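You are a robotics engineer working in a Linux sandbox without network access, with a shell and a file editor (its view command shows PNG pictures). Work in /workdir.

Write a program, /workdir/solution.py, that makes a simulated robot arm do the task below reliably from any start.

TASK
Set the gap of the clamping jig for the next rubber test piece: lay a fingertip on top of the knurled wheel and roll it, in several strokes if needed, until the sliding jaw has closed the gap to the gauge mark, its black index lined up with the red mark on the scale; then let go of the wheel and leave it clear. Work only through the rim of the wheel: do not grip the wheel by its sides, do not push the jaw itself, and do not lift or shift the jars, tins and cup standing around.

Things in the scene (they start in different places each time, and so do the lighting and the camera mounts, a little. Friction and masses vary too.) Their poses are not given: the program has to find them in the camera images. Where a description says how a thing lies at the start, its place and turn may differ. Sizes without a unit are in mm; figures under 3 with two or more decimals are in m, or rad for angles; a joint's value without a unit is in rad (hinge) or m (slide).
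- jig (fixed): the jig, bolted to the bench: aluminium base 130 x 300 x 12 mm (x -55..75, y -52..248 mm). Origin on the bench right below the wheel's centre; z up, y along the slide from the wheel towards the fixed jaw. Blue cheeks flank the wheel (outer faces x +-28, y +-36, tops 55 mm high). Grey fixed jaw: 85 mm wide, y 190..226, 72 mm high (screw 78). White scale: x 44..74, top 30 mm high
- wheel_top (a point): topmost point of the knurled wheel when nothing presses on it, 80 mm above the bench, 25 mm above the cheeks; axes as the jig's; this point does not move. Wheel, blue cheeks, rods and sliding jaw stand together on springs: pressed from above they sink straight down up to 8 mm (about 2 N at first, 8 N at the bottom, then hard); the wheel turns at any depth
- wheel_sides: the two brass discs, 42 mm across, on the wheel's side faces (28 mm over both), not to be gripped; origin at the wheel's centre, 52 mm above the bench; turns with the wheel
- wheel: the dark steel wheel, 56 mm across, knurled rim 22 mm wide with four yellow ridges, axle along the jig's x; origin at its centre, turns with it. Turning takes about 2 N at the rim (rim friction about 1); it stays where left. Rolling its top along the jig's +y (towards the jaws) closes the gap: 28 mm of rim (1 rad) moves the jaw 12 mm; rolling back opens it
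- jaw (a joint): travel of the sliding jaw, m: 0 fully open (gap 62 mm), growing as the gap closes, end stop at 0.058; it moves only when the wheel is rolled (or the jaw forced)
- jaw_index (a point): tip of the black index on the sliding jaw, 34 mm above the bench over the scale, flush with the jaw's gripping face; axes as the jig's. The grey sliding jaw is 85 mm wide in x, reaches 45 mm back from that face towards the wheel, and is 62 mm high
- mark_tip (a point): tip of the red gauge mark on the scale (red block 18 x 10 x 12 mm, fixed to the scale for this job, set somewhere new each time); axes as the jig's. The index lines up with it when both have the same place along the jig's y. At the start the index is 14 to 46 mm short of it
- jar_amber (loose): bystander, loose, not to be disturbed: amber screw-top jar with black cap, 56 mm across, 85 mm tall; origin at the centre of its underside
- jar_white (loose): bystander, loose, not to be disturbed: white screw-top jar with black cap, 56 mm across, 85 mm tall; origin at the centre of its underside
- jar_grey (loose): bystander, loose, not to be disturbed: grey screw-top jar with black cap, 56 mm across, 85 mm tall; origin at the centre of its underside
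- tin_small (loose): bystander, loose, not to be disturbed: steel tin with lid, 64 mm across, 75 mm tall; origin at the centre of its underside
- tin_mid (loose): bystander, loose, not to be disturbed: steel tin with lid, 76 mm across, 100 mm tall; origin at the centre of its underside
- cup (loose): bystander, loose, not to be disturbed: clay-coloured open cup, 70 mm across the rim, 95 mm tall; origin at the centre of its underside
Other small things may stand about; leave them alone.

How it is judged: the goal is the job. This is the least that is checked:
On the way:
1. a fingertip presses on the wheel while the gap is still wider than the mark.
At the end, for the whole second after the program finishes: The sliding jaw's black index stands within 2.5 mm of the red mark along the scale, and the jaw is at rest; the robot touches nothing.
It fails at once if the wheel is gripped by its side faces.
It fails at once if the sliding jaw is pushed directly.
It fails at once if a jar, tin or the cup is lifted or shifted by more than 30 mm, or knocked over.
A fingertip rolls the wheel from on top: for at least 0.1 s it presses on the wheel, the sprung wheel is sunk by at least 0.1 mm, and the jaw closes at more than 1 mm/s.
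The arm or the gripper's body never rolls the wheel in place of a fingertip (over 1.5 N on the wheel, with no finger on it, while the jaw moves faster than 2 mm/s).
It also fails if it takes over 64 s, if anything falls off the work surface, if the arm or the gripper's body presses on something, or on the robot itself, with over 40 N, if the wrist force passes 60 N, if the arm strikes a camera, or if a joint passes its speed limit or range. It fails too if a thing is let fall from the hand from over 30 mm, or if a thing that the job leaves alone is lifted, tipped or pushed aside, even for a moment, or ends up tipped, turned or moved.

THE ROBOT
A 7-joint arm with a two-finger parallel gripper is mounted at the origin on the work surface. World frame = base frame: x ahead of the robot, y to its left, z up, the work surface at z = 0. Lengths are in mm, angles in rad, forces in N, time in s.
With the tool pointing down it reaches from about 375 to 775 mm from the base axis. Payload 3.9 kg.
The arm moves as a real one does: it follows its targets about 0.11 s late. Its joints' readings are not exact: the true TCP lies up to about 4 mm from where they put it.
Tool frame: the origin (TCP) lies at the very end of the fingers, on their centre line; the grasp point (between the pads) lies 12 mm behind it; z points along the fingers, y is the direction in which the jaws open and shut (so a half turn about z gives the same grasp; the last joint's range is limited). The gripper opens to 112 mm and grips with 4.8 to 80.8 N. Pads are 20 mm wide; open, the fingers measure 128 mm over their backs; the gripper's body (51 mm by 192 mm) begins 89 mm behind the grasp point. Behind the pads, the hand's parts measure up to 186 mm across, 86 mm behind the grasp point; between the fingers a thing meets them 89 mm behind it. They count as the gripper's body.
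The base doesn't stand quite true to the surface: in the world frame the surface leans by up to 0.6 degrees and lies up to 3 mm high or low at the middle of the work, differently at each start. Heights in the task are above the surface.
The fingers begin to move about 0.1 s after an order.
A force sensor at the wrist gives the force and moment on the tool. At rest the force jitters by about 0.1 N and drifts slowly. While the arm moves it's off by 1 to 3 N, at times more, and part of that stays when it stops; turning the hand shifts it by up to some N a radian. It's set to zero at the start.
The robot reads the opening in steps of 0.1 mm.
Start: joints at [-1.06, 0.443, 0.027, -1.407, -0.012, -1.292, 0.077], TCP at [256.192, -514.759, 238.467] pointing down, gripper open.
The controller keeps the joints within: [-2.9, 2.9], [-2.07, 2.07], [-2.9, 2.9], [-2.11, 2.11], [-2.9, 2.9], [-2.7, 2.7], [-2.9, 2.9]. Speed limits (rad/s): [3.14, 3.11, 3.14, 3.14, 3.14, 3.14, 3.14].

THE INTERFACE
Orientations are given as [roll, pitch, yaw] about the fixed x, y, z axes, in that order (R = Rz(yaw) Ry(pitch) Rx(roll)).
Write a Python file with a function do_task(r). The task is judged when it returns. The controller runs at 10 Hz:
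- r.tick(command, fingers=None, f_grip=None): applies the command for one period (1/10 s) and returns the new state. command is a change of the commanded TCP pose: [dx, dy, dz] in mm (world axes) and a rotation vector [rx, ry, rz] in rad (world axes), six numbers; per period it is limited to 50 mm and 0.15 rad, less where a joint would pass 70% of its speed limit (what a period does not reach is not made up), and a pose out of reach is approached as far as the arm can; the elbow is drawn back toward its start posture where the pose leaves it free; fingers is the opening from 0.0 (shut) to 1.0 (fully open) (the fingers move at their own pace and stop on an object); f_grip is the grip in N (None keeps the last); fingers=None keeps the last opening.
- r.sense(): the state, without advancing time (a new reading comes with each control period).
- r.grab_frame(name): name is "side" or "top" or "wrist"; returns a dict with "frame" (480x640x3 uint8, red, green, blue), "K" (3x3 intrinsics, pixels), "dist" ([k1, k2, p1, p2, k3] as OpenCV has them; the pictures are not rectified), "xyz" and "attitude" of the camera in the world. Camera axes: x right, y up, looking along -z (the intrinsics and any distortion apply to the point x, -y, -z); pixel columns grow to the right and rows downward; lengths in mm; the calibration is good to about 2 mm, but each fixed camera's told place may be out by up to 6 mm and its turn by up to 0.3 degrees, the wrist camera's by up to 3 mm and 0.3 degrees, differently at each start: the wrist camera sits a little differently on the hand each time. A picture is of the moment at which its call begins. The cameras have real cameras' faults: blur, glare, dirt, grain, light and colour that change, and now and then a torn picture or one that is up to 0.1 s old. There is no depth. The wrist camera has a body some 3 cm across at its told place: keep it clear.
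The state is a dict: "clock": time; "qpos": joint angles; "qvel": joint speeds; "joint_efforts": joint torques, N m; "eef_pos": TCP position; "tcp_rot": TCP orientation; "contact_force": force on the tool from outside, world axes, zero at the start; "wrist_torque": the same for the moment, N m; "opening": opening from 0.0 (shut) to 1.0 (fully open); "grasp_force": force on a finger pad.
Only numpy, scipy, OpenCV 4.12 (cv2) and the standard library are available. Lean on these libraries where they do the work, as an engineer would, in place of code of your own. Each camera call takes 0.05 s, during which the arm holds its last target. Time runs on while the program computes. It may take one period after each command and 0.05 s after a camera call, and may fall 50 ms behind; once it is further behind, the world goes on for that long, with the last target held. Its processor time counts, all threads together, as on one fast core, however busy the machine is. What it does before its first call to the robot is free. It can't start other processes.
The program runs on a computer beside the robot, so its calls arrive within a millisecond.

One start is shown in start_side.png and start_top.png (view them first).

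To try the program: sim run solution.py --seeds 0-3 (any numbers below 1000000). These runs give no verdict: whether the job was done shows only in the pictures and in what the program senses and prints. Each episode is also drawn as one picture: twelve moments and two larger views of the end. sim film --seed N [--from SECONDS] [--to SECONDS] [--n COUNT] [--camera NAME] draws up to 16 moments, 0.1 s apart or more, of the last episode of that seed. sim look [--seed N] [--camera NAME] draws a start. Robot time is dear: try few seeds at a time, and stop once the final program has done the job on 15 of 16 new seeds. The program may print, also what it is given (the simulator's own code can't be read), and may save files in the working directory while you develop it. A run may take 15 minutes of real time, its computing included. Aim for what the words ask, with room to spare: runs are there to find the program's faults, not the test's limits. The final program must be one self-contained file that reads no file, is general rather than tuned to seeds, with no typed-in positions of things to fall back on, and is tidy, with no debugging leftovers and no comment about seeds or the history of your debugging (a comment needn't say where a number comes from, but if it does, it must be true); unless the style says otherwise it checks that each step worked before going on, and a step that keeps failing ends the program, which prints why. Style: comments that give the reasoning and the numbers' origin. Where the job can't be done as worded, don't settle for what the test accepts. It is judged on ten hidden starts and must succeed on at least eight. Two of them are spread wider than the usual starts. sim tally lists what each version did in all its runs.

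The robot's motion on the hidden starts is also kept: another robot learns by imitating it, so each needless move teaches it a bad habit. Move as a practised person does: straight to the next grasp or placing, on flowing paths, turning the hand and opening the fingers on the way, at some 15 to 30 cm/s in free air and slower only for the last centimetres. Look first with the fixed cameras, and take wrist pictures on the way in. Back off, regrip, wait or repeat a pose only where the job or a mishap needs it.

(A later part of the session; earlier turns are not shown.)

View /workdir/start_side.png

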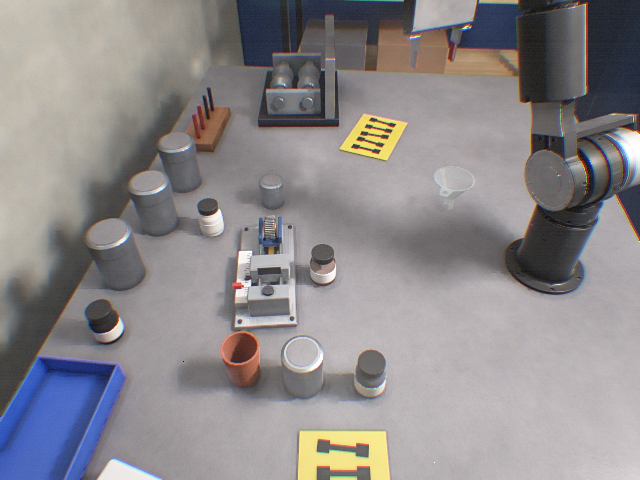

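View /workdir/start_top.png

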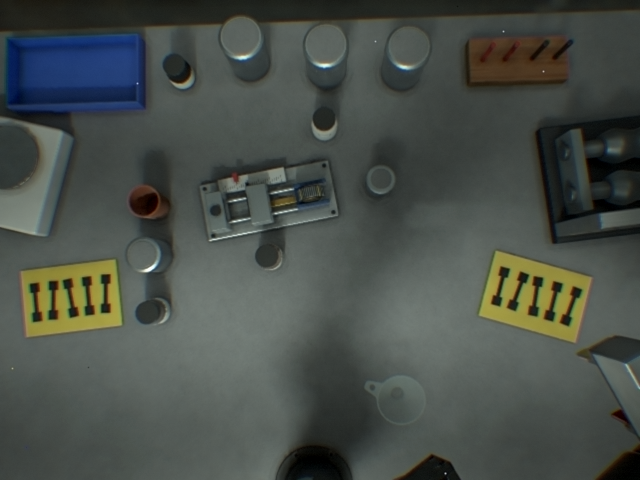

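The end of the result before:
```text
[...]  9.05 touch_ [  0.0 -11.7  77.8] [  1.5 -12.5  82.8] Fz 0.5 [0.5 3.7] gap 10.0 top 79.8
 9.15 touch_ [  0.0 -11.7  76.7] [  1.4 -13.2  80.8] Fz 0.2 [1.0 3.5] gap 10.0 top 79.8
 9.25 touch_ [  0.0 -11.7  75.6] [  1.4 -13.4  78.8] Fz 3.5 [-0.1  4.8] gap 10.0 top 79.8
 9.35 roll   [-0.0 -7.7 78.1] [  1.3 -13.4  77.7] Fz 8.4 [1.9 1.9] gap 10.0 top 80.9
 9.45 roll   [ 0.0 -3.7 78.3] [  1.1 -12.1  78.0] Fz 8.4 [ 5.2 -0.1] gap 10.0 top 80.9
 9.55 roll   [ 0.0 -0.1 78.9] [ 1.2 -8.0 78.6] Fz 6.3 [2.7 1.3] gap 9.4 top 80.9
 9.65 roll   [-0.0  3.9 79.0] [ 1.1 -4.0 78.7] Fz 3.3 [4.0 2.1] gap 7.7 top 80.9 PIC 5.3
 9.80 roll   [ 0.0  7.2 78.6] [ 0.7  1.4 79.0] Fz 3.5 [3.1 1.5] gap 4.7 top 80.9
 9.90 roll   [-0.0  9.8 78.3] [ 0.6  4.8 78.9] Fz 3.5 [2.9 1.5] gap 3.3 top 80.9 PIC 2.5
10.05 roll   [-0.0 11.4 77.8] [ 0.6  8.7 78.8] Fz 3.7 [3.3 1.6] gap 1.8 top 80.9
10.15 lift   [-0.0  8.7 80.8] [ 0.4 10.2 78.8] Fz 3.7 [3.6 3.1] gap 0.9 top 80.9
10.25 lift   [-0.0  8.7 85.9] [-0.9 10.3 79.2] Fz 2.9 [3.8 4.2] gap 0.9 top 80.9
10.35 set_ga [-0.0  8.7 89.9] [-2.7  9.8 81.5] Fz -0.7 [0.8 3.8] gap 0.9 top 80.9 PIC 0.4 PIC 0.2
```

```bash
cd /workdir; cat > truth.py <<'E'
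import sys,pickle,glob,numpy as np
from solution import *
I=[]
for p in sorted(sum([glob.glob('runs/'+t+'_*') for t in sys.argv[1:]],[])):
    O,a,L,F,T=pickle.load(open(p,'rb'));J=Pose(O,a)
    P=[Picture(f) for f in T];g=[read_gap(q,J,0) for q in P];g=[x for x in g if x is not None]
    last=read_gap(Picture(F[-1][3]),J,0)
    names=[l[0] for l in L];n=sum(a!='roll' and b=='roll' for a,b in zip(names,names[1:]))
    Fz=[l[2]['contact_force'][2]-l[3] for l in L if l[0]=='roll']
    print(p,'yaw %.2f first %.1f own %.1f overhead %.1f'%(a,[l[4] for l in L if l[4]][0],last,np.median(g)),'strokes',n,'F med %.1f max %.1f'%(np.median(Fz),max(Fz)),'T %.1f'%L[-1][2]['clock'])
    ys=np.arange(205,130,-.25);v=P[0].plan_view(J,np.arange(62,76.),ys,36).mean(1);y=ys[cv2.blur(v[:,:1]-v[:,1:2],(1,40)).argmax()]
    v=np.mean([q.plan_view(J,np.arange(25,85,1/7),y+np.arange(20,-20,-1/7),35) for q in P],0);v=((v-v.min())/np.ptp(v)*255).astype(np.uint8)
    for d in(-2.5,2.5): cv2.line(v,(330,int(140+7*d)),(420,int(140+7*d)),(0,255,255));cv2.line(v,(0,int(140+7*d)),(130,int(140+7*d)),(0,255,255))
    I.append(v)
while len(I)%4:I.append(I[0]*0)
cv2.imwrite('m.png',np.vstack([np.hstack(I[k:k+4]) for k in range(0,len(I),4)])[...,::-1])
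E
python3 truth.py a
```

View /workdir/m.png

```text
runs/a_437_-28.pkl yaw -0.25 first 43.9 own -0.8 overhead 0.5 strokes 4 F med 5.8 max 22.1 T 11.3
runs/a_542_-88.pkl yaw 0.40 first 36.6 own -0.1 overhead 0.5 strokes 3 F med 11.1 max 22.3 T 10.3
runs/a_570_-72.pkl yaw -0.43 first 39.8 own 0.2 overhead 0.0 strokes 4 F med 5.0 max 15.1 T 11.2
```

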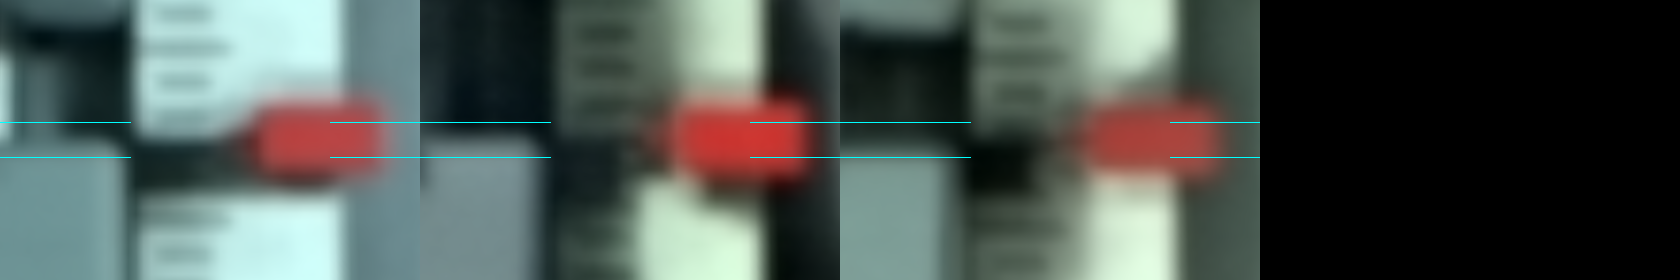

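```bash
cd /workdir; python3 - <<'E'
s=open('solution.py').read()
a=s.index('    def touch_down(self, y):');b=s.index('    def measure(self')
s=s[:a]+'''    def touch_down(self, y):
        """Lower the fingertips at y until the wheel is felt, and note its height."""
        while True:
            # The sensor's zero wanders as the arm moves: take it from the last moments in the air.
            self.force_zero = np.median(self.recent_forces)
            x_now, y_now, z = self.aim
            above = z - (self.top - drop(y))
            if above < -12:
                raise Failure("the fingertips do not meet the wheel where it was seen")
            # The arm runs on for some 0.2 s: at 12 mm/s the spring's travel takes up most of that.
            self.move([0.4 * x_now, y + 0.4 * (y_now - y), z - max(12 * DT, 0.4 * above)])
            if self.force > TOUCH_FORCE:
                break
        # The touch came at some time in the last period, on average half a step higher.
        self.top = self.tip[2] + drop(self.tip[1]) + 6 * DT

    def roll(self, length, last):
        """Roll the wheel by this much rim or, in the last stroke, until the index is on the mark.

        The rim does not slip, so the fingertips' travel counts down the gap. Returns the
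        place along the slide where the fingertips will come to rest.
        """
        way = np.sign(length)
        aim_y, y, pace = self.aim[1], self.tip[1], 0.0      # pace: travel in the last period
        end, ends_seen = y + length, []
        looks = [15.0, 6.0] if last and abs(length) > 8 else []     # at this much rim to go
        # In trial strokes the joints' friction made the hand dip by 1 mm on setting off,
        # and by up to 2 mm more in strokes towards the robot's base. Start that much high.
        inward = -way * self.jig.axes[:, 1] @ self.jig.origin / np.linalg.norm(self.jig.origin)
        trim = 1.0 + np.clip(4.0 * inward, 0.0, 2.0)

        for _ in range(50):
            to_go = way * (np.clip(end, -FARTHEST, FARTHEST) - y)
            if to_go < way * pace + 0.3:        # the arm runs on for about a period
                return y + pace
            speed = min(40.0, 8.0 + 2.5 * to_go) if last else 40.0
            aim_y = np.clip(aim_y + way * speed * DT, y - 12, y + 12)
            # The height follows the rim where the fingertips will be: under load they
            # trail the aim by some 3 mm. The force corrects it, with a gain low enough
            # for the arm's delay.
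            ahead = y + way * max(way * (aim_y - y) - 3.0, 0.0)
            self.move([0, aim_y, self.top - drop(ahead) - depth(PRESS_FORCE) + trim])
            if self.force > ABORT_FORCE:
                raise Failure("the wheel pushes back with %.0f N" % self.force)
            trim += 0.4 * max(depth(self.force) - depth(PRESS_FORCE), -1.0)
            pace, y = self.tip[1] - y, self.tip[1]

            if looks and way * (end - y) < looks[0]:
                looks.pop(0)
                sunk = min(depth(self.force), SPRING_TRAVEL)
                gap = read_gap(self.wrist_picture(), self.jig, sunk)
                if gap is not None:
                    ends_seen.append(y + gap * RIM_PER_JAW)
                    end = np.mean(ends_seen)
                y = self.tip[1]
        raise Failure("the wheel does not turn")

    def lift(self, y):
        """Rise straight off the wheel at y, where the fingertips rest, so that they do not drag it."""
        for _ in range(10):
            self.move([0, y, min(self.aim[2] + 4.0, self.top + 2 * CLEARANCE)])
            if self.tip[2] > self.top - drop(y) + 0.5:
                return
        raise Failure("the fingertips do not come off the wheel")

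'''+s[b:]
a=s.index('    def swing_back(self');b=s.index('    def withdraw')
s=s[:a]+'''    def swing_back(self):
        """A low arc over the wheel to the next stroke's start."""
        start, end = self.aim, self.over_stroke_start()
        high = self.top + CLEARANCE
        # The arm trails by some mm and the wheel's height is now known, so the arc may end lower.
        corners = [start, [*start[:2], high], [*end[:2], high], end - [0, 0, CLEARANCE / 2]]
        for point in paced(corners, 150.0, 50.0, 40.0):
            self.move(point)

'''+s[b:]
s=s.replace('''            length, last = plan_stroke(self.gap)
            self.touch_down(-length / 2)
            self.roll(length, last)
            self.lift()
            if last:
                self.move(self.aim + [0, 0, 4])
''','''            start, length, last = plan_stroke(self.gap)
            self.touch_down(start)
            self.lift(self.roll(length, last))
''')
a=s.index('def plan_stroke');b=s.index('class Job')
s=s[:a]+'''def plan_stroke(gap):
    """The next of the fewest strokes that close this gap: start, signed length, whether last."""
    rim = abs(gap) * RIM_PER_JAW
    count = int(np.ceil(rim / LONGEST_STROKE))
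    # Early strokes take 3 mm over their share, lest a shortfall cost a further stroke.
    length = rim if count <= 1 else min(rim / count + 3.0, LONGEST_STROKE)
    way = 1.0 if gap >= 0 else -1.0
    # Centred on the wheel's top; the arm overshoots by about 2 mm when it swings back.
    return way * min(2.0 - length / 2, 0.0), way * length, count <= 1


'''+s[b:]
s=s.replace('''        y = -(LONGEST_STROKE if self.gap is None else plan_stroke(self.gap)[0]) / 2
''','''        y = -LONGEST_STROKE / 2 if self.gap is None else plan_stroke(self.gap)[0]
''')
s=s.replace('''        self.felt = False
        self.force_zero = 0.0
''','''        self.recent_forces = deque(maxlen=7)
        self.force_zero = 0.0
''').replace("as last read or reckoned","as last read")
s=s.replace('''        self.target, self.attitude = np.array(world), attitude
''','''        self.target, self.attitude = np.array(world), attitude
        self.recent_forces.append(self.state["contact_force"][2])
''').replace('import cv2\n','from collections import deque\n\nimport cv2\n')
s=s.replace('''CLEARANCE = 6.0 ''','''FARTHEST = 24.0                 # of the fingertips from the wheel's top: 34 degrees round
CLEARANCE = 6.0 ''')
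open('solution.py','w').write(s)
E
bash dev.sh b 7,8,9,13; python3 truth.py b; python3 show.py b | grep -v approa | cut -c1-120
```

```text
seed 7: ran (12.47 s, 0.07 s of it while the program computed)
  peaks (forces smoothed over 0.04 s; joint_speed as a share of its limit): {'wrist_N': 17.12, 'joint_speed': 0.29}
  printed:
    Done: the index reads +0.7 mm from the mark.
    T 10.0
seed 8: ran (10.15 s)
  peaks (forces smoothed over 0.04 s; joint_speed as a share of its limit): {'wrist_N': 12.37, 'joint_speed': 0.29}
  printed:
    Done: the index reads -1.1 mm from the mark.
    T 7.7
seed 9: ran (18.76 s, 0.06 s of it while the program computed)
  peaks (forces smoothed over 0.04 s; joint_speed as a share of its limit): {'wrist_N': 7.88, 'joint_speed': 0.34}
  printed:
    Done: the index reads -0.4 mm from the mark.
    T 16.2
seed 13: ran (12.05 s, 0.05 s of it while the program computed)
  peaks (forces smoothed over 0.04 s; joint_speed as a share of its limit): {'wrist_N': 11.42, 'joint_speed': 0.28}
  printed:
    Done: the index reads -0.4 mm from the mark.
    T 9.6
4 run
runs/b_437_-28.pkl yaw -0.25 first 43.9 own -0.6 overhead 0.7 strokes 3 F med 2.9 max 15.6 T 10.0
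runs/b_564_-136.pkl yaw -0.22 first 40.2 own 0.2 overhead 1.8 strokes 3 F med 3.5 max 10.8 T 9.6
runs/b_614_-113.pkl yaw 0.26 first 27.8 own 1.1 overhead 1.1 strokes 2 F med 3.1 max 12.8 T 7.7
runs/b_637_-260.pkl yaw 0.25 first 43.0 own 0.4 overhead 0.5 strokes 6 F med 2.1 max 8.2 T 16.2
runs/b_437_-28.pkl [437.5 -28.6   1.5] -0.25
 2.97 touch_ [  0.1 -16.6  82.3] [  1.3 -18.0  85.8] Fz -0.1 [-4.8 -2.3] gap 43.7 top 80.0
 3.07 touch_ [  0.1 -16.5  80.9] [  0.5 -17.7  83.2] Fz -0.1 [-4.6 -2.2] gap 43.7 top 80.0
 3.17 touch_ [  0.0 -16.5  79.7] [ -0.6 -17.5  81.2] Fz -0.2 [-4.5 -2.0] gap 43.7 top 80.0
 3.27 touch_ [  0.0 -16.5  78.5] [ -1.5 -17.5  79.6] Fz 0.2 [-4.6 -2.2] gap 43.7 top 80.0
 3.37 touch_ [  0.0 -16.5  77.3] [ -2.4 -17.6  78.0] Fz 0.1 [-5.1 -2.2] gap 43.7 top 80.0
 3.47 touch_ [  0.0 -16.5  76.1] [ -2.2 -17.5  77.2] Fz 2.2 [-6.8 -2.4] gap 43.7 top 80.0
 3.57 roll   [ -0.0 -12.5  77.2] [ -2.0 -17.2  76.5] Fz 2.5 [-7.9 -4.9] gap 43.7 top 79.3
 3.67 roll   [-0.0 -8.5 77.5] [ -0.7 -13.9  77.3] Fz 2.1 [-7.3 -4.5] gap 43.7 top 79.3
 3.77 roll   [-0.0 -4.5 77.3] [ 0.6 -8.9 78.1] Fz 2.3 [-6.0 -3.9] gap 43.7 top 79.3
 3.87 roll   [ 0.0 -0.5 76.9] [ 0.8 -4.5 78.1] Fz 2.5 [-6.4 -4.1] gap 43.7 top 79.3
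 3.97 roll   [ 0.0  3.5 76.5] [ 0.8 -0.5 77.7] Fz 2.7 [-5.8 -4.3] gap 43.7 top 79.3
 4.07 roll   [ 0.0  7.5 76.1] [ 0.7  3.5 77.2] Fz 2.5 [-5.6 -3.7] gap 43.7 top 79.3
 4.17 roll   [ 0.0 11.5 75.7] [ 0.7  7.5 76.8] Fz 3.4 [-5.9 -4.8] gap 43.7 top 79.3
 4.27 roll   [-0.0 15.5 75.1] [ 0.7 11.5 76.4] Fz 3.9 [-5.4 -3.9] gap 43.7 top 79.3
 4.37 roll   [-0.0 19.5 74.2] [ 0.6 15.5 75.9] Fz 3.4 [-4.0 -3.2] gap 43.7 top 79.3
 4.47 lift   [ 0.0 19.6 78.2] [ 0.7 19.2 75.6] Fz 1.5 [-5.0 -2.6] gap 43.7 top 79.3
 4.57 lift   [ 0.0 19.6 82.2] [ 0.3 20.2 76.9] Fz 0.2 [-4.8 -1.7] gap 43.7 top 79.3
 4.67 lift   [ 0.0 19.6 86.2] [-0.9 19.6 79.3] Fz -0.5 [-5.1 -2.1] gap 43.7 top 79.3 PIC 28.7
 4.82 swing_ [ 0.0 10.6 85.4] [ 0.0 18.6 84.8] Fz 0.5 [-5.5 -1.7] gap 28.7 top 79.3
 4.92 swing_ [ 0.0 -0.3 84.7] [ 0.6 13.2 86.0] Fz 0.2 [-5.4 -2.0] gap 28.7 top 79.3
 5.02 swing_ [ 0.0 -7.9 84.0] [ 1.2  2.4 86.3] Fz 0.8 [-5.0 -2.0] gap 28.7 top 79.3
 5.12 swing_ [ -0.0 -13.2  83.0] [ 0.9 -6.9 85.4] Fz 0.2 [-5.1 -1.9] gap 28.7 top 79.3
 5.22 swing_ [ -0.0 -16.2  81.2] [  0.9 -12.8  84.7] Fz 0.2 [-4.8 -2.7] gap 28.7 top 79.3
 5.32 touch_ [ -0.0 -16.2  80.0] [  1.4 -16.0  84.4] Fz -0.3 [-5.3 -2.3] gap 28.7 top 79.3
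 5.42 touch_ [ -0.0 -16.2  78.8] [  1.8 -17.9  83.6] Fz 0.0 [-4.8 -1.9] gap 28.7 top 79.3
 5.52 touch_ [ -0.0 -16.2  77.6] [  1.6 -18.8  81.6] Fz 0.3 [-5.1 -1.8] gap 28.7 top 79.3
 5.62 touch_ [ -0.0 -16.2  76.4] [  1.0 -18.4  79.4] Fz -0.3 [-5.1 -2.1] gap 28.7 top 79.3
 5.72 touch_ [ -0.0 -16.2  75.2] [  0.7 -17.6  77.6] Fz -0.2 [-4.8 -2.2] gap 28.7 top 79.3
 5.82 touch_ [ -0.0 -16.2  74.0] [  0.6 -17.5  76.2] Fz 3.0 [-4.6 -4.0] gap 28.7 top 79.3
 5.92 roll   [ -0.0 -12.2  76.3] [  0.5 -17.2  75.3] Fz 5.5 [-1.7 -6.1] gap 28.7 top 78.3
 6.02 roll   [ 0.0 -8.2 77.0] [  0.4 -14.5  75.8] Fz 10.5 [-0.4 -7.2] gap 28.7 top 78.3
 6.12 roll   [ 0.0 -4.2 77.5] [  0.5 -10.0  76.3] Fz 8.5 [-2.1 -5.6] gap 28.7 top 78.3
 6.22 roll   [ 0.0 -0.2 77.6] [ 0.1 -5.2 76.8] Fz 2.7 [-2.8 -3.7] gap 28.7 top 78.3
 6.32 roll   [ 0.0  3.8 77.2] [-0.5 -1.0 77.4] Fz 3.1 [-3.2 -4.2] gap 28.7 top 78.3
 6.42 roll   [-0.0  7.8 76.8] [-0.5  3.2 77.3] Fz 3.1 [-3.6 -4.2] gap 28.7 top 78.3
 6.52 roll   [-0.0 11.8 76.4] [-0.5  7.3 77.0] Fz 3.2 [-4.3 -4.1] gap 28.7 top 78.3
 6.62 roll   [-0.0 15.8 75.8] [-0.5 11.4 76.7] Fz 4.0 [-4.1 -4.0] gap 28.7 top 78.3
 6.72 roll   [ 0.0 19.8 74.8] [-0.5 15.5 76.1] Fz 2.9 [-4.7 -3.7] gap 28.7 top 78.3
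 6.82 lift   [-0.0 19.6 78.8] [-0.5 19.1 75.9] Fz 1.8 [-4.8 -2.8] gap 28.7 top 78.3
 6.92 lift   [-0.0 19.6 82.8] [-1.0 19.7 77.1] Fz -0.1 [-4.6 -2.1] gap 28.7 top 78.3 PIC 13.6
 7.07 swing_ [-0.0  9.9 83.7] [-1.3 18.6 80.4] Fz -0.2 [-5.5 -1.4] gap 13.6 top 78.3
 7.17 swing_ [ 0.0 -1.2 83.5] [ 0.2 12.8 82.9] Fz -0.2 [-5.0 -1.5] gap 13.6 top 78.3
 7.27 swing_ [-0.0 -9.0 82.7] [ 2.0  1.6 84.6] Fz 0.7 [-4.0 -2.0] gap 13.6 top 78.3
 7.37 swing_ [  0.0 -13.8  80.8] [ 0.3 -8.2 83.9] Fz -0.3 [-5.2 -2.0] gap 13.6 top 78.3
 7.47 touch_ [  0.0 -13.8  79.6] [  0.5 -13.3  82.8] Fz -0.1 [-4.7 -2.7] gap 13.6 top 78.3
 7.57 touch_ [  0.0 -13.8  78.4] [  1.1 -14.2  82.5] Fz 0.2 [-4.9 -2.1] gap 13.6 top 78.3
 7.67 touch_ [  0.0 -13.8  77.2] [  1.6 -14.7  81.9] Fz 0.3 [-4.9 -1.6] gap 13.6 top 78.3
 7.77 touch_ [  0.0 -13.8  76.0] [  1.4 -15.7  80.0] Fz 0.1 [-4.7 -1.9] gap 13.6 top 78.3
 7.87 touch_ [  0.0 -13.8  74.8] [  1.0 -16.1  77.8] Fz 0.8 [-4.7 -1.7] gap 13.6 top 78.3
 7.97 touch_ [  0.0 -13.8  73.6] [  1.0 -16.0  76.3] Fz 3.8 [-5.1 -4.2] gap 13.6 top 78.3
 8.07 roll   [-0.0 -9.8 76.4] [  0.9 -15.6  75.5] Fz 10.8 [-3.0 -7.7] gap 13.6 top 77.9
 8.17 roll   [-0.0 -5.8 77.1] [  0.8 -13.0  75.7] Fz 15.6 [-1.0 -8.0] gap 13.6 top 77.9
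 8.27 roll   [-0.0 -1.8 77.6] [ 0.9 -8.8 76.2] Fz 13.1 [-2.1 -5.6] gap 13.6 top 77.9
 8.37 roll   [ 0.0  2.2 78.1] [ 0.7 -4.1 76.6] Fz 2.4 [-1.2 -3.9] gap 13.6 top 77.9
 8.47 roll   [ 0.0  6.2 77.7] [-0.5  0.2 77.0] Fz 2.5 [-2.9 -3.7] gap 13.6 top 77.9
 8.57 roll   [ 0.0 10.2 77.3] [-0.5  4.9 77.8] Fz 2.6 [-3.8 -3.9] gap 13.6 top 77.9 PIC 3.3
 8.72 roll   [ 0.0 12.6 76.9] [-0.6  9.9 77.5] Fz 2.3 [-4.4 -4.1] gap 13.6 top 77.9 PIC 2.1
 8.87 roll   [ 0.0 14.4 76.3] [-0.5 12.7 77.1] Fz 2.5 [-5.1 -3.6] gap 13.6 top 77.9
 8.97 roll   [-0.0 15.8 75.7] [-0.5 13.9 76.8] Fz 2.7 [-5.1 -3.3] gap 13.6 top 77.9
 9.07 lift   [-0.0 15.0 79.7] [-0.5 15.1 76.8] Fz 2.5 [-5.9 -2.8] gap 13.6 top 77.9
 9.17 lift   [-0.0 15.0 83.7] [-0.6 15.0 77.9] Fz 0.5 [-3.7 -1.3] gap 13.6 top 77.9 PIC -0.8 PIC -0.6
runs/b_564_-136.pkl [ 564.7 -136.2   -0.1] -0.22
 2.95 touch_ [  0.2 -15.0  82.5] [  0.7 -15.6  85.4] Fz 0.1 [ 6.0 -1.3] gap 39.7 top 80.0
 3.05 touch_ [  0.1 -15.0  81.2] [  0.1 -15.6  83.2] Fz -0.0 [ 5.7 -1.5] gap 39.7 top 80.0
 3.15 touch_ [  0.0 -15.0  80.0] [ -0.9 -15.5  81.2] Fz 0.5 [ 5.3 -1.4] gap 39.7 top 80.0
 3.25 touch_ [  0.0 -15.0  78.8] [ -1.8 -15.3  79.5] Fz 0.3 [ 6.1 -1.6] gap 39.7 top 80.0
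 3.35 touch_ [  0.0 -14.9  77.6] [ -2.3 -15.3  78.1] Fz 1.0 [ 5.2 -1.3] gap 39.7 top 80.0
 3.45 touch_ [  0.0 -14.9  76.4] [ -2.2 -15.3  77.4] Fz 2.6 [ 3.5 -1.2] gap 39.7 top 80.0
 3.55 roll   [  0.0 -10.9  77.2] [ -1.7 -15.2  76.8] Fz 2.5 [ 3.0 -3.8] gap 39.7 top 78.8
 3.65 roll   [-0.0 -6.9 77.3] [ -0.8 -12.7  77.4] Fz 2.3 [ 3.9 -4.2] gap 39.7 top 78.8
 3.75 roll   [-0.0 -2.9 76.9] [ 0.3 -7.8 78.1] Fz 2.5 [ 3.6 -2.9] gap 39.7 top 78.8
 3.85 roll   [ 0.0  1.1 76.5] [ 0.3 -3.2 77.8] Fz 1.9 [ 4.0 -3.5] gap 39.7 top 78.8
 3.95 roll   [-0.0  5.1 76.1] [ 0.3  0.9 77.2] Fz 3.2 [ 3.9 -3.7] gap 39.7 top 78.8
 4.05 roll   [-0.0  9.1 75.8] [ 0.3  4.9 76.8] Fz 2.9 [ 4.3 -3.9] gap 39.7 top 78.8
 4.15 roll   [ 0.0 13.1 75.3] [ 0.2  8.8 76.5] Fz 4.5 [ 4.4 -3.6] gap 39.7 top 78.8
 4.25 roll   [-0.0 17.1 74.8] [ 0.3 12.9 76.1] Fz 4.3 [ 3.9 -3.0] gap 39.7 top 78.8
 4.35 roll   [-0.0 21.1 73.6] [ 0.2 17.2 75.3] Fz 2.9 [ 4.3 -2.7] gap 39.7 top 78.8
 4.45 lift   [-0.0 21.6 77.6] [ 0.3 20.9 74.8] Fz 1.6 [ 5.0 -2.7] gap 39.7 top 78.8
 4.55 lift   [-0.0 21.6 81.6] [ 1.7 22.7 76.2] Fz 0.0 [ 6.3 -1.6] gap 39.7 top 78.8 PIC 25.1
 4.70 swing_ [-0.0 13.0 83.7] [-0.0 21.4 78.1] Fz -0.7 [ 5.6 -1.5] gap 25.1 top 78.8
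 4.80 swing_ [-0.0  2.0 84.0] [-0.0 16.7 80.9] Fz -0.1 [ 5.5 -0.5] gap 25.1 top 78.8
 4.90 swing_ [-0.0 -5.6 83.6] [ 0.3  5.6 82.9] Fz -0.6 [ 6.2 -1.9] gap 25.1 top 78.8
 5.00 swing_ [ -0.0 -10.9  82.9] [ 0.3 -4.4 83.6] Fz -0.1 [ 5.4 -2.1] gap 25.1 top 78.8
 5.10 swing_ [  0.0 -14.1  81.3] [  0.2 -10.8  84.1] Fz -0.3 [ 6.0 -2.3] gap 25.1 top 78.8
 5.20 touch_ [  0.0 -14.1  80.1] [ -0.3 -14.3  84.3] Fz 0.1 [ 6.0 -1.1] gap 25.1 top 78.8
 5.30 touch_ [  0.0 -14.1  78.9] [ -0.1 -16.4  84.3] Fz 0.2 [ 5.9 -1.1] gap 25.1 top 78.8
 5.40 touch_ [  0.0 -14.1  77.7] [  0.3 -18.0  82.5] Fz -0.0 [ 5.7 -2.1] gap 25.1 top 78.8
 5.50 touch_ [  0.0 -14.1  76.5] [  0.1 -17.4  80.0] Fz 0.2 [ 5.6 -1.5] gap 25.1 top 78.8
 5.60 touch_ [  0.0 -14.1  75.3] [  0.0 -16.2  77.9] Fz 0.7 [ 5.8 -1.6] gap 25.1 top 78.8
 5.70 touch_ [  0.0 -14.1  74.1] [  0.1 -16.1  76.5] Fz 2.9 [ 5.3 -3.6] gap 25.1 top 78.8
 5.80 roll   [  0.0 -10.1  76.7] [  0.1 -15.6  75.8] Fz 5.2 [ 4.5 -5.2] gap 25.1 top 78.2
 5.90 roll   [-0.0 -6.1 77.1] [  0.2 -12.0  76.2] Fz 8.7 [ 0.3 -5.0] gap 25.1 top 78.2
 6.00 roll   [ 0.0 -2.1 77.3] [ 0.2 -7.3 76.5] Fz 5.9 [ 1.3 -3.5] gap 25.1 top 78.2
 6.10 roll   [ 0.0  1.9 77.4] [ 0.3 -2.7 76.7] Fz 3.2 [ 2.7 -3.3] gap 25.1 top 78.2
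 6.20 roll   [-0.0  5.9 77.0] [ 0.6  1.6 77.1] Fz 3.2 [ 3.4 -3.1] gap 25.1 top 78.2
 6.30 roll   [ 0.0  9.9 76.7] [ 0.7  5.7 77.3] Fz 2.9 [ 3.5 -3.3] gap 25.1 top 78.2
 6.40 roll   [ 0.0 13.9 76.2] [ 0.7  9.7 77.5] Fz 2.9 [ 4.5 -3.4] gap 25.1 top 78.2
 6.50 roll   [-0.0 17.9 75.1] [ 0.7 13.8 77.6] Fz 2.0 [ 5.2 -3.1] gap 25.1 top 78.2
 6.60 lift   [-0.0 17.8 79.1] [ 0.6 17.6 77.2] Fz 0.9 [ 5.5 -2.1] gap 25.1 top 78.2 PIC 10.3
 6.75 swing_ [-0.0  9.7 82.7] [ 0.3 18.3 78.4] Fz -0.4 [ 5.9 -1.6] gap 10.3 top 78.2
 6.85 swing_ [ 0.0  0.5 83.2] [-0.5 13.9 79.3] Fz -0.1 [ 5.9 -1.1] gap 10.3 top 78.2
 6.95 swing_ [ 0.0 -6.0 82.8] [-0.6  3.9 80.1] Fz -0.7 [ 5.1 -1.5] gap 10.3 top 78.2
 7.05 swing_ [  0.0 -10.0  81.2] [-0.6 -4.8 80.9] Fz 0.2 [ 6.8 -3.0] gap 10.3 top 78.2
 7.15 touch_ [  0.0 -10.0  80.0] [-1.0 -9.6 80.9] Fz -0.4 [ 5.8 -1.7] gap 10.3 top 78.2
 7.25 touch_ [  0.0 -10.0  78.8] [ -1.1 -10.7  81.0] Fz 0.1 [ 5.4 -1.6] gap 10.3 top 78.2
 7.35 touch_ [  0.0 -10.0  77.6] [  0.2 -11.5  81.0] Fz 0.1 [ 6.0 -1.8] gap 10.3 top 78.2
 7.45 touch_ [  0.0 -10.0  76.4] [  1.1 -12.6  81.1] Fz 0.2 [ 5.8 -1.6] gap 10.3 top 78.2
 7.55 touch_ [  0.0 -10.0  75.2] [  1.8 -13.2  80.9] Fz 0.4 [ 5.8 -1.7] gap 10.3 top 78.2
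 7.65 touch_ [  0.0 -10.0  74.0] [  2.0 -12.4  79.1] Fz 0.2 [ 5.9 -1.5] gap 10.3 top 78.2
 7.75 touch_ [  0.0 -10.0  72.8] [  2.0 -12.1  77.1] Fz 3.9 [ 5.6 -2.8] gap 10.3 top 78.2
 7.85 roll   [ 0.0 -6.0 76.8] [  1.9 -11.8  76.2] Fz 9.7 [ 6.4 -5.2] gap 10.3 top 77.9
 7.95 roll   [-0.0 -2.0 77.1] [ 1.9 -8.7 76.2] Fz 10.7 [ 7.2 -5.1] gap 10.3 top 77.9
 8.05 roll   [ 0.0  2.0 77.4] [ 1.9 -4.3 76.2] Fz 10.8 [ 7.2 -4.8] gap 10.3 top 77.9
 8.15 roll   [ 0.0  6.0 77.7] [ 1.8 -0.1 76.3] Fz 9.9 [ 7.7 -4.2] gap 10.3 top 77.9 PIC 4.7
 8.30 roll   [ 0.0  9.1 77.9] [ 1.8  4.7 76.3] Fz 8.5 [ 8.3 -3.8] gap 10.3 top 77.9
 8.40 roll   [-0.0 11.4 78.1] [ 1.8  7.2 76.4] Fz 7.0 [ 9.0 -3.8] gap 10.3 top 77.9 PIC 3.0
 8.55 roll   [ 0.0 13.2 78.2] [ 1.7 10.5 76.4] Fz 3.8 [ 9.2 -3.1] gap 10.3 top 77.9
 8.65 lift   [-0.0 12.4 82.2] [ 0.3 12.0 76.7] Fz 2.7 [ 8.7 -2.6] gap 10.3 top 77.9
 8.75 lift   [-0.0 12.4 86.2] [-1.2 12.5 78.6] Fz 0.2 [ 6.7 -2.1] gap 10.3 top 77.9 PIC 0.5 PIC 0.2
runs/b_614_-113.pkl [ 614.8 -113.1   -1.6] 0.26
 3.30 touch_ [  0.2 -16.2  82.5] [  0.8 -17.2  86.0] Fz 0.2 [10.1  7.4] gap 28.1 top 80.0
 3.40 touch_ [  0.1 -16.0  81.1] [  0.2 -16.9  83.5] Fz 0.3 [9.9 7.0] gap 28.1 top 80.0
 3.50 touch_ [  0.0 -16.0  79.9] [ -0.5 -16.3  81.4] Fz -0.1 [9.8 7.1] gap 28.1 top 80.0
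 3.60 touch_ [  0.0 -15.9  78.7] [ -1.3 -15.6  79.6] Fz 0.3 [10.2  7.2] gap 28.1 top 80.0
 3.70 touch_ [  0.0 -15.9  77.5] [ -1.6 -15.5  78.3] Fz 2.9 [10.8  6.6] gap 28.1 top 80.0
 3.80 roll   [ -0.0 -11.9  79.5] [ -1.5 -15.3  77.8] Fz 2.8 [10.2  4.7] gap 28.1 top 79.7
 3.90 roll   [-0.0 -7.9 79.8] [ -1.5 -12.9  77.5] Fz 3.2 [9.8 4.1] gap 28.1 top 79.7
 4.00 roll   [ 0.0 -3.9 79.5] [-1.5 -9.5 77.4] Fz 12.8 [6.2 3.6] gap 28.1 top 79.7
 4.10 roll   [ 0.0  0.1 79.9] [-1.4 -6.0 77.7] Fz 7.4 [4.2 4.7] gap 28.1 top 79.7
 4.20 roll   [ 0.0  4.1 80.0] [-1.4 -2.0 77.7] Fz 7.3 [3.8 4.7] gap 28.1 top 79.7
 4.30 roll   [ 0.0  8.1 80.2] [-1.4  2.2 77.7] Fz 6.8 [4.5 4.6] gap 28.1 top 79.7
 4.40 roll   [ 0.0 12.1 80.3] [-1.4  6.2 77.7] Fz 6.6 [4.4 5.0] gap 28.1 top 79.7
 4.50 roll   [ 0.0 16.1 80.0] [-1.4 10.3 77.7] Fz 6.1 [4.5 4.6] gap 28.1 top 79.7
 4.60 roll   [-0.0 20.1 79.1] [-0.6 14.7 77.4] Fz 4.9 [6.8 5.8] gap 28.1 top 79.7
 4.70 roll   [-0.0 24.1 77.4] [ 0.5 19.4 76.6] Fz 2.8 [9.1 6.5] gap 28.1 top 79.7
 4.80 lift   [ 0.0 24.2 81.4] [ 0.9 23.9 76.8] Fz -0.9 [9.8 7.9] gap 28.1 top 79.7 PIC 13.2
 4.95 swing_ [ 0.0 15.8 84.2] [ 0.5 24.4 80.2] Fz -0.5 [9.4 7.6] gap 13.2 top 79.7
 5.05 swing_ [-0.0  4.1 84.8] [ 1.0 19.7 84.2] Fz -0.2 [9.6 8.5] gap 13.2 top 79.7
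 5.15 swing_ [-0.0 -4.1 84.5] [ 2.8  7.2 89.3] Fz 0.7 [10.2  6.1] gap 13.2 top 79.7
 5.25 swing_ [ 0.0 -9.9 83.9] [ 1.8 -3.4 88.8] Fz -0.2 [10.2  7.1] gap 13.2 top 79.7
 5.35 swing_ [ -0.0 -13.4  82.3] [ 0.7 -9.8 86.2] Fz -0.2 [9.5 6.9] gap 13.2 top 79.7
 5.45 touch_ [ -0.0 -13.4  81.1] [  0.0 -13.3  83.6] Fz 0.2 [10.4  7.1] gap 13.2 top 79.7
 5.55 touch_ [ -0.0 -13.4  79.9] [ -1.6 -15.1  81.8] Fz 0.0 [10.0  7.2] gap 13.2 top 79.7
 5.65 touch_ [ -0.0 -13.4  78.7] [ -3.2 -16.5  80.6] Fz 0.0 [9.6 6.8] gap 13.2 top 79.7
 5.75 touch_ [ -0.0 -13.4  77.5] [ -2.5 -16.1  79.4] Fz -0.1 [9.9 6.9] gap 13.2 top 79.7
 5.85 touch_ [ -0.0 -13.4  76.3] [ -2.0 -15.7  78.4] Fz 3.0 [8.1 5.4] gap 13.2 top 79.7
 5.95 roll   [-0.0 -9.4 80.2] [ -1.9 -15.2  77.9] Fz 3.9 [7.6 3.8] gap 13.2 top 79.9
 6.05 roll   [-0.0 -5.4 80.4] [ -0.8 -11.3  77.8] Fz 3.1 [6.5 4.3] gap 13.2 top 79.9
 6.15 roll   [-0.0 -1.4 80.0] [ 0.9 -6.4 78.2] Fz 3.0 [8.5 4.7] gap 13.2 top 79.9
 6.25 roll   [-0.0  2.6 79.6] [ 1.2 -1.8 78.7] Fz 3.0 [8.4 5.2] gap 13.2 top 79.9
 6.35 roll   [ 0.0  6.6 79.2] [ 1.1  2.5 79.2] Fz 2.5 [9.9 5.8] gap 13.2 top 79.9 PIC 5.8
 6.50 roll   [ 0.0 10.6 78.8] [ 1.1  7.2 79.6] Fz 2.6 [10.3  4.6] gap 13.2 top 79.9
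 6.60 roll   [ 0.0 13.8 78.3] [ 1.0 10.2 79.5] Fz 2.6 [11.0  5.0] gap 13.2 top 79.9
 6.70 roll   [ 0.0 16.4 77.6] [ 0.9 13.7 79.1] Fz 2.2 [11.5  5.6] gap 13.2 top 79.9 PIC 0.6
 6.85 lift   [-0.0 18.5 81.6] [ 0.4 16.8 78.7] Fz 1.5 [9.4 6.0] gap 13.2 top 79.9 PIC 1.1 PIC 1.1
runs/b_637_-260.pkl [ 637.8 -260.4   -1.3] 0.25
 3.26 touch_ [  0.3 -16.4  82.6] [  0.9 -17.2  86.2] Fz -0.2 [-5.0  3.9] gap 43.0 top 80.0
 3.36 touch_ [  0.1 -16.3  81.1] [  0.2 -16.9  83.5] Fz 0.4 [-5.8  3.4] gap 43.0 top 80.0
 3.46 touch_ [  0.0 -16.2  79.9] [ -0.3 -16.5  81.5] Fz -0.2 [-5.5  3.5] gap 43.0 top 80.0
 3.56 touch_ [  0.0 -16.2  78.7] [ -0.9 -15.8  79.7] Fz -0.3 [-5.2  3.6] gap 43.0 top 80.0
 3.66 touch_ [  0.0 -16.2  77.5] [ -1.3 -15.5  78.1] Fz 2.4 [-4.0  3.1] gap 43.0 top 80.0
 3.76 roll   [  0.0 -12.2  79.6] [ -1.2 -15.3  77.6] Fz 3.7 [-4.8  0.8] gap 43.0 top 79.6
 3.86 roll   [ 0.0 -8.2 80.2] [ -1.1 -13.3  77.0] Fz 4.1 [-6.9  0.8] gap 43.0 top 79.6
 3.96 roll   [ 0.0 -4.2 80.3] [ -1.0 -10.0  77.3] Fz 3.4 [-8.0  1.3] gap 43.0 top 79.6
 4.06 roll   [-0.0 -0.2 80.0] [-0.4 -4.9 78.0] Fz 2.9 [-7.0  1.8] gap 43.0 top 79.6
 4.16 roll   [-0.0  3.8 79.6] [ 0.4 -0.5 79.0] Fz 2.5 [-5.8  1.7] gap 43.0 top 79.6
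 4.26 roll   [-0.0  7.8 79.2] [ 0.8  4.4 79.2] Fz 1.2 [-5.1  3.0] gap 43.0 top 79.6
 4.36 roll   [-0.0 11.8 78.8] [ 0.7  8.3 79.2] Fz 1.3 [-5.2  3.0] gap 43.0 top 79.6
 4.46 roll   [-0.0 15.8 78.1] [ 0.4 12.1 79.0] Fz 0.9 [-4.8  3.7] gap 43.0 top 79.6
 4.56 roll   [-0.0 19.8 76.7] [ 0.2 16.1 78.3] Fz 1.0 [-5.1  3.8] gap 43.0 top 79.6
 4.66 roll   [ 0.0 23.8 74.8] [ 0.1 20.0 77.0] Fz 0.5 [-5.2  3.5] gap 43.0 top 79.6
 4.76 lift   [ 0.0 23.9 78.8] [-0.2 23.6 76.0] Fz -0.3 [-5.4  3.6] gap 43.0 top 79.6 PIC 37.2
 4.91 swing_ [ 0.0 16.2 83.0] [-0.2 23.8 78.5] Fz -0.9 [-5.3  4.4] gap 37.2 top 79.6
 5.01 swing_ [-0.0  4.1 84.3] [ 2.2 18.7 85.4] Fz 0.1 [-5.1  4.4] gap 37.2 top 79.6
 5.11 swing_ [ 0.0 -4.4 84.3] [ 4.1  6.7 90.2] Fz 1.6 [-4.7  3.7] gap 37.2 top 79.6
 5.21 swing_ [ -0.0 -10.3  83.7] [ 2.2 -3.4 88.3] Fz 0.5 [-5.1  3.2] gap 37.2 top 79.6
 5.31 swing_ [ -0.0 -14.0  82.0] [  0.7 -10.1  85.4] Fz -0.7 [-5.0  3.0] gap 37.2 top 79.6
 5.41 touch_ [ -0.0 -14.0  80.8] [  0.1 -13.7  82.9] Fz 0.1 [-4.5  3.1] gap 37.2 top 79.6
 5.51 touch_ [ -0.0 -14.0  79.6] [ -1.4 -15.2  81.2] Fz 0.3 [-5.4  3.9] gap 37.2 top 79.6
 5.61 touch_ [ -0.0 -14.0  78.4] [ -3.4 -16.6  80.3] Fz -0.1 [-5.4  3.4] gap 37.2 top 79.6
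 5.71 touch_ [ -0.0 -14.0  77.2] [ -3.7 -16.6  79.2] Fz 0.0 [-5.3  3.0] gap 37.2 top 79.6
 5.81 touch_ [ -0.0 -14.0  76.0] [ -2.9 -16.3  78.2] Fz 2.5 [-7.4  2.7] gap 37.2 top 79.6
 5.91 roll   [ -0.0 -10.0  80.3] [ -2.3 -15.8  77.7] Fz 3.6 [-8.0  0.7] gap 37.2 top 79.9
 6.01 roll   [-0.0 -6.0 80.5] [ -0.8 -12.6  77.6] Fz 2.8 [-6.9  1.2] gap 37.2 top 79.9
 6.11 roll   [ 0.0 -2.0 80.1] [ 0.4 -7.4 77.9] Fz 2.6 [-7.1  1.5] gap 37.2 top 79.9
 6.21 roll   [ 0.0  2.0 79.7] [ 0.6 -2.4 78.5] Fz 1.8 [-6.4  2.2] gap 37.2 top 79.9
 6.31 roll   [ 0.0  6.0 79.3] [ 0.9  1.9 79.2] Fz 2.1 [-5.6  1.8] gap 37.2 top 79.9
 6.41 roll   [ 0.0 10.0 78.9] [ 1.0  6.6 79.2] Fz 0.7 [-5.4  2.8] gap 37.2 top 79.9
 6.51 roll   [ 0.0 14.0 78.4] [ 0.7 10.4 79.2] Fz 0.8 [-4.1  3.0] gap 37.2 top 79.9
 6.61 roll   [-0.0 18.0 77.4] [ 0.4 14.4 78.7] Fz 0.1 [-5.0  3.5] gap 37.2 top 79.9
 6.71 lift   [-0.0 18.5 81.4] [ 0.1 18.1 78.4] Fz -0.9 [-5.3  4.3] gap 37.2 top 79.9
 6.81 lift   [-0.0 18.5 85.4] [ 0.8 18.7 80.9] Fz 0.1 [-4.7  3.5] gap 37.2 top 79.9 PIC 30.1
 6.96 swing_ [ 0.0  9.4 85.5] [-0.5 18.5 85.1] Fz -1.1 [-6.2  3.9] gap 30.1 top 79.9
 7.06 swing_ [-0.0 -1.4 85.1] [ 3.4 12.0 90.7] Fz 0.9 [-4.6  4.4] gap 30.1 top 79.9
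 7.16 swing_ [-0.0 -8.9 84.4] [ 3.6  1.2 90.7] Fz 0.1 [-5.0  2.7] gap 30.1 top 79.9
 7.26 swing_ [ -0.0 -14.1  83.4] [ 1.9 -7.3 87.4] Fz -0.7 [-5.7  3.4] gap 30.1 top 79.9
 7.36 swing_ [  0.0 -17.0  81.5] [  1.2 -12.7  84.5] Fz 0.0 [-5.5  2.8] gap 30.1 top 79.9
 7.46 touch_ [  0.0 -17.0  80.3] [  0.6 -15.9  82.1] Fz -0.1 [-5.3  3.6] gap 30.1 top 79.9
 7.56 touch_ [  0.0 -17.0  79.1] [ -0.7 -17.1  80.7] Fz -0.1 [-5.6  3.9] gap 30.1 top 79.9
 7.66 touch_ [  0.0 -17.0  77.9] [ -2.0 -18.2  80.0] Fz 0.2 [-5.5  3.6] gap 30.1 top 79.9
 7.76 touch_ [  0.0 -17.0  76.7] [ -2.7 -19.5  79.1] Fz -0.1 [-5.1  4.0] gap 30.1 top 79.9
 7.86 touch_ [  0.0 -17.0  75.5] [ -2.6 -20.7  78.1] Fz -0.6 [-5.1  3.7] gap 30.1 top 79.9
 7.96 touch_ [  0.0 -17.0  74.3] [ -2.2 -20.6  77.0] Fz 2.3 [-6.7  3.1] gap 30.1 top 79.9
 8.06 roll   [  0.0 -13.0  80.2] [ -1.9 -20.3  76.8] Fz 3.6 [-8.6  0.4] gap 30.1 top 80.4
 8.16 roll   [ 0.0 -9.0 80.9] [ -1.3 -16.8  76.6] Fz 3.4 [-8.2  0.4] gap 30.1 top 80.4
 8.26 roll   [ 0.0 -5.0 80.8] [ -1.2 -10.3  77.6] Fz 3.0 [-6.7  1.1] gap 30.1 top 80.4
 8.36 roll   [ 0.0 -1.0 80.4] [ 0.1 -4.9 78.9] Fz 2.0 [-6.2  2.0] gap 30.1 top 80.4
 8.46 roll   [-0.0  3.0 80.0] [ 0.9  0.3 79.4] Fz -0.7 [-5.4  3.8] gap 30.1 top 80.4
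 8.56 roll   [-0.0  7.0 79.6] [ 0.7  4.3 79.5] Fz 0.1 [-5.4  3.7] gap 30.1 top 80.4
 8.66 roll   [-0.0 11.0 79.2] [ 0.4  7.7 79.6] Fz -0.2 [-5.0  4.0] gap 30.1 top 80.4
 8.76 roll   [-0.0 15.0 78.6] [ 0.3 11.3 79.5] Fz 0.1 [-5.4  4.0] gap 30.1 top 80.4
 8.86 roll   [-0.0 19.0 77.4] [ 0.2 15.0 79.0] Fz -0.2 [-4.8  3.3] gap 30.1 top 80.4
 8.96 lift   [-0.0 18.8 81.4] [ 0.0 18.6 78.7] Fz -1.1 [-5.8  4.5] gap 30.1 top 80.4
 9.06 lift   [-0.0 18.8 85.4] [ 0.8 18.8 81.1] Fz -0.5 [-4.8  3.3] gap 30.1 top 80.4 PIC 24.9
 9.21 swing_ [ 0.0  9.1 86.0] [-0.3 18.8 85.3] Fz -0.9 [-5.9  4.5] gap 24.9 top 80.4
 9.31 swing_ [-0.0 -1.8 85.6] [ 2.9 11.2 91.3] Fz 0.0 [-5.3  4.5] gap 24.9 top 80.4
 9.41 swing_ [-0.0 -9.3 84.8] [ 2.3 -0.5 91.3] Fz -0.2 [-5.3  3.5] gap 24.9 top 80.4
 9.51 swing_ [  0.0 -14.0  82.9] [ 0.1 -9.7 87.8] Fz -0.6 [-5.9  2.8] gap 24.9 top 80.4
 9.61 touch_ [  0.0 -14.0  81.7] [ -0.4 -14.1  84.2] Fz 0.5 [-5.9  3.4] gap 24.9 top 80.4
 9.71 touch_ [  0.0 -14.0  80.5] [ -0.7 -14.4  82.2] Fz 0.5 [-5.2  3.7] gap 24.9 top 80.4
 9.81 touch_ [  0.0 -14.0  79.3] [ -0.9 -14.3  81.4] Fz 0.4 [-5.4  3.5] gap 24.9 top 80.4
 9.91 touch_ [  0.0 -14.0  78.1] [ -0.9 -14.2  80.6] Fz 0.4 [-5.2  3.6] gap 24.9 top 80.4
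10.01 touch_ [  0.0 -14.0  76.9] [  0.1 -14.8  79.6] Fz -0.3 [-5.3  4.1] gap 24.9 top 80.4
10.11 touch_ [  0.0 -14.0  75.7] [  0.6 -15.1  78.6] Fz 2.3 [-6.5  4.3] gap 24.9 top 80.4
10.21 roll   [  0.0 -10.0  80.4] [  0.5 -15.1  77.9] Fz 3.4 [-5.2  4.0] gap 24.9 top 80.0
10.31 roll   [-0.0 -6.0 80.5] [  0.1 -13.6  77.0] Fz 3.3 [-1.7  0.5] gap 24.9 top 80.0
10.41 roll   [-0.0 -2.0 80.2] [-0.4 -8.2 77.5] Fz 2.8 [-2.6  1.8] gap 24.9 top 80.0
10.51 roll   [-0.0  2.0 79.8] [-0.7 -3.0 78.3] Fz 2.4 [-4.0  1.9] gap 24.9 top 80.0
10.61 roll   [-0.0  6.0 79.4] [-0.7  1.4 78.9] Fz 2.1 [-4.4  1.7] gap 24.9 top 80.0
10.71 roll   [-0.0 10.0 79.0] [-0.8  5.6 79.1] Fz 1.7 [-5.0  1.5] gap 24.9 top 80.0
10.81 roll   [-0.0 14.0 78.5] [-0.7  9.6 79.2] Fz 1.9 [-5.3  1.9] gap 24.9 top 80.0
10.91 roll   [ 0.0 18.0 77.5] [-0.6 13.9 78.7] Fz 1.7 [-5.1  1.9] gap 24.9 top 80.0
11.01 lift   [-0.0 18.2 81.5] [-0.3 18.3 78.3] Fz -0.9 [-5.5  4.4] gap 24.9 top 80.0
11.11 lift   [-0.0 18.2 85.5] [ 0.6 18.8 80.8] Fz 0.5 [-4.6  3.9] gap 24.9 top 80.0 PIC 13.5
11.26 swing_ [-0.0  8.5 85.7] [-0.3 18.8 85.0] Fz -1.6 [-5.3  4.4] gap 13.5 top 80.0
11.36 swing_ [-0.0 -2.0 85.2] [ 2.7 10.9 90.8] Fz 0.8 [-5.2  3.4] gap 13.5 top 80.0
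11.46 swing_ [-0.0 -9.3 84.4] [ 1.8 -1.0 90.8] Fz 0.9 [-4.8  2.7] gap 13.5 top 80.0
11.56 swing_ [  0.0 -13.8  82.5] [ 0.2 -9.5 87.3] Fz -0.2 [-5.5  2.8] gap 13.5 top 80.0
11.66 touch_ [  0.0 -13.8  81.3] [ -0.3 -13.7  83.8] Fz -1.2 [-6.0  2.8] gap 13.5 top 80.0
11.76 touch_ [  0.0 -13.8  80.1] [ -0.7 -14.1  81.8] Fz -0.3 [-5.2  3.8] gap 13.5 top 80.0
11.86 touch_ [  0.0 -13.8  78.9] [ -0.9 -14.0  81.1] Fz 0.3 [-5.5  3.7] gap 13.5 top 80.0
11.96 touch_ [  0.0 -13.8  77.7] [ -0.8 -14.1  80.3] Fz 0.6 [-5.3  3.6] gap 13.5 top 80.0
12.06 touch_ [  0.0 -13.8  76.5] [  0.2 -14.6  79.3] Fz -0.3 [-5.4  3.4] gap 13.5 top 80.0
12.16 touch_ [  0.0 -13.8  75.3] [  0.6 -14.9  78.5] Fz 2.4 [-7.1  4.7] gap 13.5 top 80.0
12.26 roll   [ 0.0 -9.8 80.3] [  0.5 -14.7  77.5] Fz 3.6 [-5.2  2.0] gap 13.5 top 79.8
12.36 roll   [ 0.0 -5.8 80.5] [  0.3 -13.2  76.8] Fz 8.2 [-2.7 -0.3] gap 13.5 top 79.8
12.46 roll   [ 0.0 -1.8 80.6] [ 0.3 -8.5 77.2] Fz 5.3 [-2.8  2.1] gap 13.5 top 79.8
12.56 roll   [ 0.0  2.2 80.7] [-0.1 -4.4 77.3] Fz 3.2 [-2.5  1.2] gap 13.5 top 79.8
12.66 roll   [-0.0  6.2 80.3] [-0.9  0.5 78.0] Fz 2.6 [-3.2  1.7] gap 13.5 top 79.8
12.76 roll   [-0.0 10.2 79.9] [-1.0  5.0 79.0] Fz 1.8 [-4.5  1.1] gap 13.5 top 79.8 PIC 4.6
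12.91 roll   [-0.0 13.6 79.4] [-0.9 11.2 79.2] Fz 0.4 [-5.4  3.5] gap 13.5 top 79.8
13.01 roll   [-0.0 16.0 78.8] [-0.5 13.8 79.1] Fz 0.4 [-5.2  3.6] gap 13.5 top 79.8 PIC 4.4
13.16 roll   [ 0.0 18.4 77.9] [-0.1 16.4 78.9] Fz 0.5 [-5.5  3.4] gap 13.5 top 79.8
13.26 roll   [ 0.0 20.4 76.9] [-0.2 18.1 78.2] Fz 0.2 [-5.3  2.9] gap 13.5 top 79.8
13.36 roll   [ 0.0 22.1 75.8] [-0.1 20.2 77.3] Fz 0.1 [-5.5  3.4] gap 13.5 top 79.8
13.46 lift   [-0.0 22.3 79.8] [-0.1 21.8 77.0] Fz -0.5 [-5.7  4.0] gap 13.5 top 79.8 PIC 5.1 PIC 5.2
13.66 swing_ [-0.0 14.7 84.1] [-0.2 22.2 80.2] Fz -1.7 [-6.0  4.2] gap 5.1 top 79.8
13.76 swing_ [ 0.0  6.0 84.8] [ 1.2 17.4 86.2] Fz -0.1 [-4.8  4.9] gap 5.1 top 79.8
13.86 swing_ [-0.0 -0.2 84.4] [ 1.8  6.9 90.5] Fz 1.1 [-5.2  3.2] gap 5.1 top 79.8
13.96 swing_ [-0.0 -4.0 82.8] [ 0.8 -0.2 88.5] Fz 0.3 [-5.2  3.2] gap 5.1 top 79.8
14.06 touch_ [-0.0 -4.0 81.6] [ 0.0 -3.8 84.8] Fz 0.2 [-5.2  3.2] gap 5.1 top 79.8
14.16 touch_ [-0.0 -4.0 80.4] [-0.6 -4.1 82.5] Fz -0.0 [-5.3  3.7] gap 5.1 top 79.8
14.26 touch_ [-0.0 -4.0 79.2] [-0.7 -3.9 81.4] Fz -0.1 [-5.3  3.8] gap 5.1 top 79.8
14.36 touch_ [-0.0 -4.0 78.0] [-0.7 -4.0 80.6] Fz 0.1 [-4.9  3.7] gap 5.1 top 79.8
14.46 touch_ [-0.0 -4.0 76.8] [ 0.3 -4.6 79.7] Fz 0.1 [-5.1  3.5] gap 5.1 top 79.8
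14.56 touch_ [-0.0 -4.0 75.6] [ 0.6 -4.9 78.8] Fz 2.3 [-6.5  4.8] gap 5.1 top 79.8
14.66 roll   [-0.0 -0.2 80.3] [ 0.5 -4.8 77.9] Fz 3.5 [-5.3  2.4] gap 5.1 top 79.4 PIC 4.4
14.81 roll   [-0.0  3.3 80.0] [ 0.1 -3.6 77.1] Fz 5.0 [-1.1  1.1] gap 5.1 top 79.4
14.91 roll   [ 0.0  6.5 80.0] [ 0.0 -0.5 77.1] Fz 6.6 [-1.4  1.4] gap 5.1 top 79.4
15.01 roll   [-0.0  9.0 80.1] [ 0.1  3.0 77.0] Fz 6.3 [-2.1  1.8] gap 5.1 top 79.4 PIC 1.3
15.16 lift   [ 0.0  8.1 84.1] [ 0.1  6.0 77.4] Fz 2.9 [-3.7  2.0] gap 5.1 top 79.4
15.26 lift   [ 0.0  8.1 88.1] [-0.6  6.5 79.6] Fz -0.5 [-5.0  3.3] gap 5.1 top 79.4
15.36 lift   [ 0.0  8.1 91.4] [-2.9  8.2 83.5] Fz -1.0 [-5.3  3.8] gap 5.1 top 79.4 PIC 0.4 PIC 0.4
```

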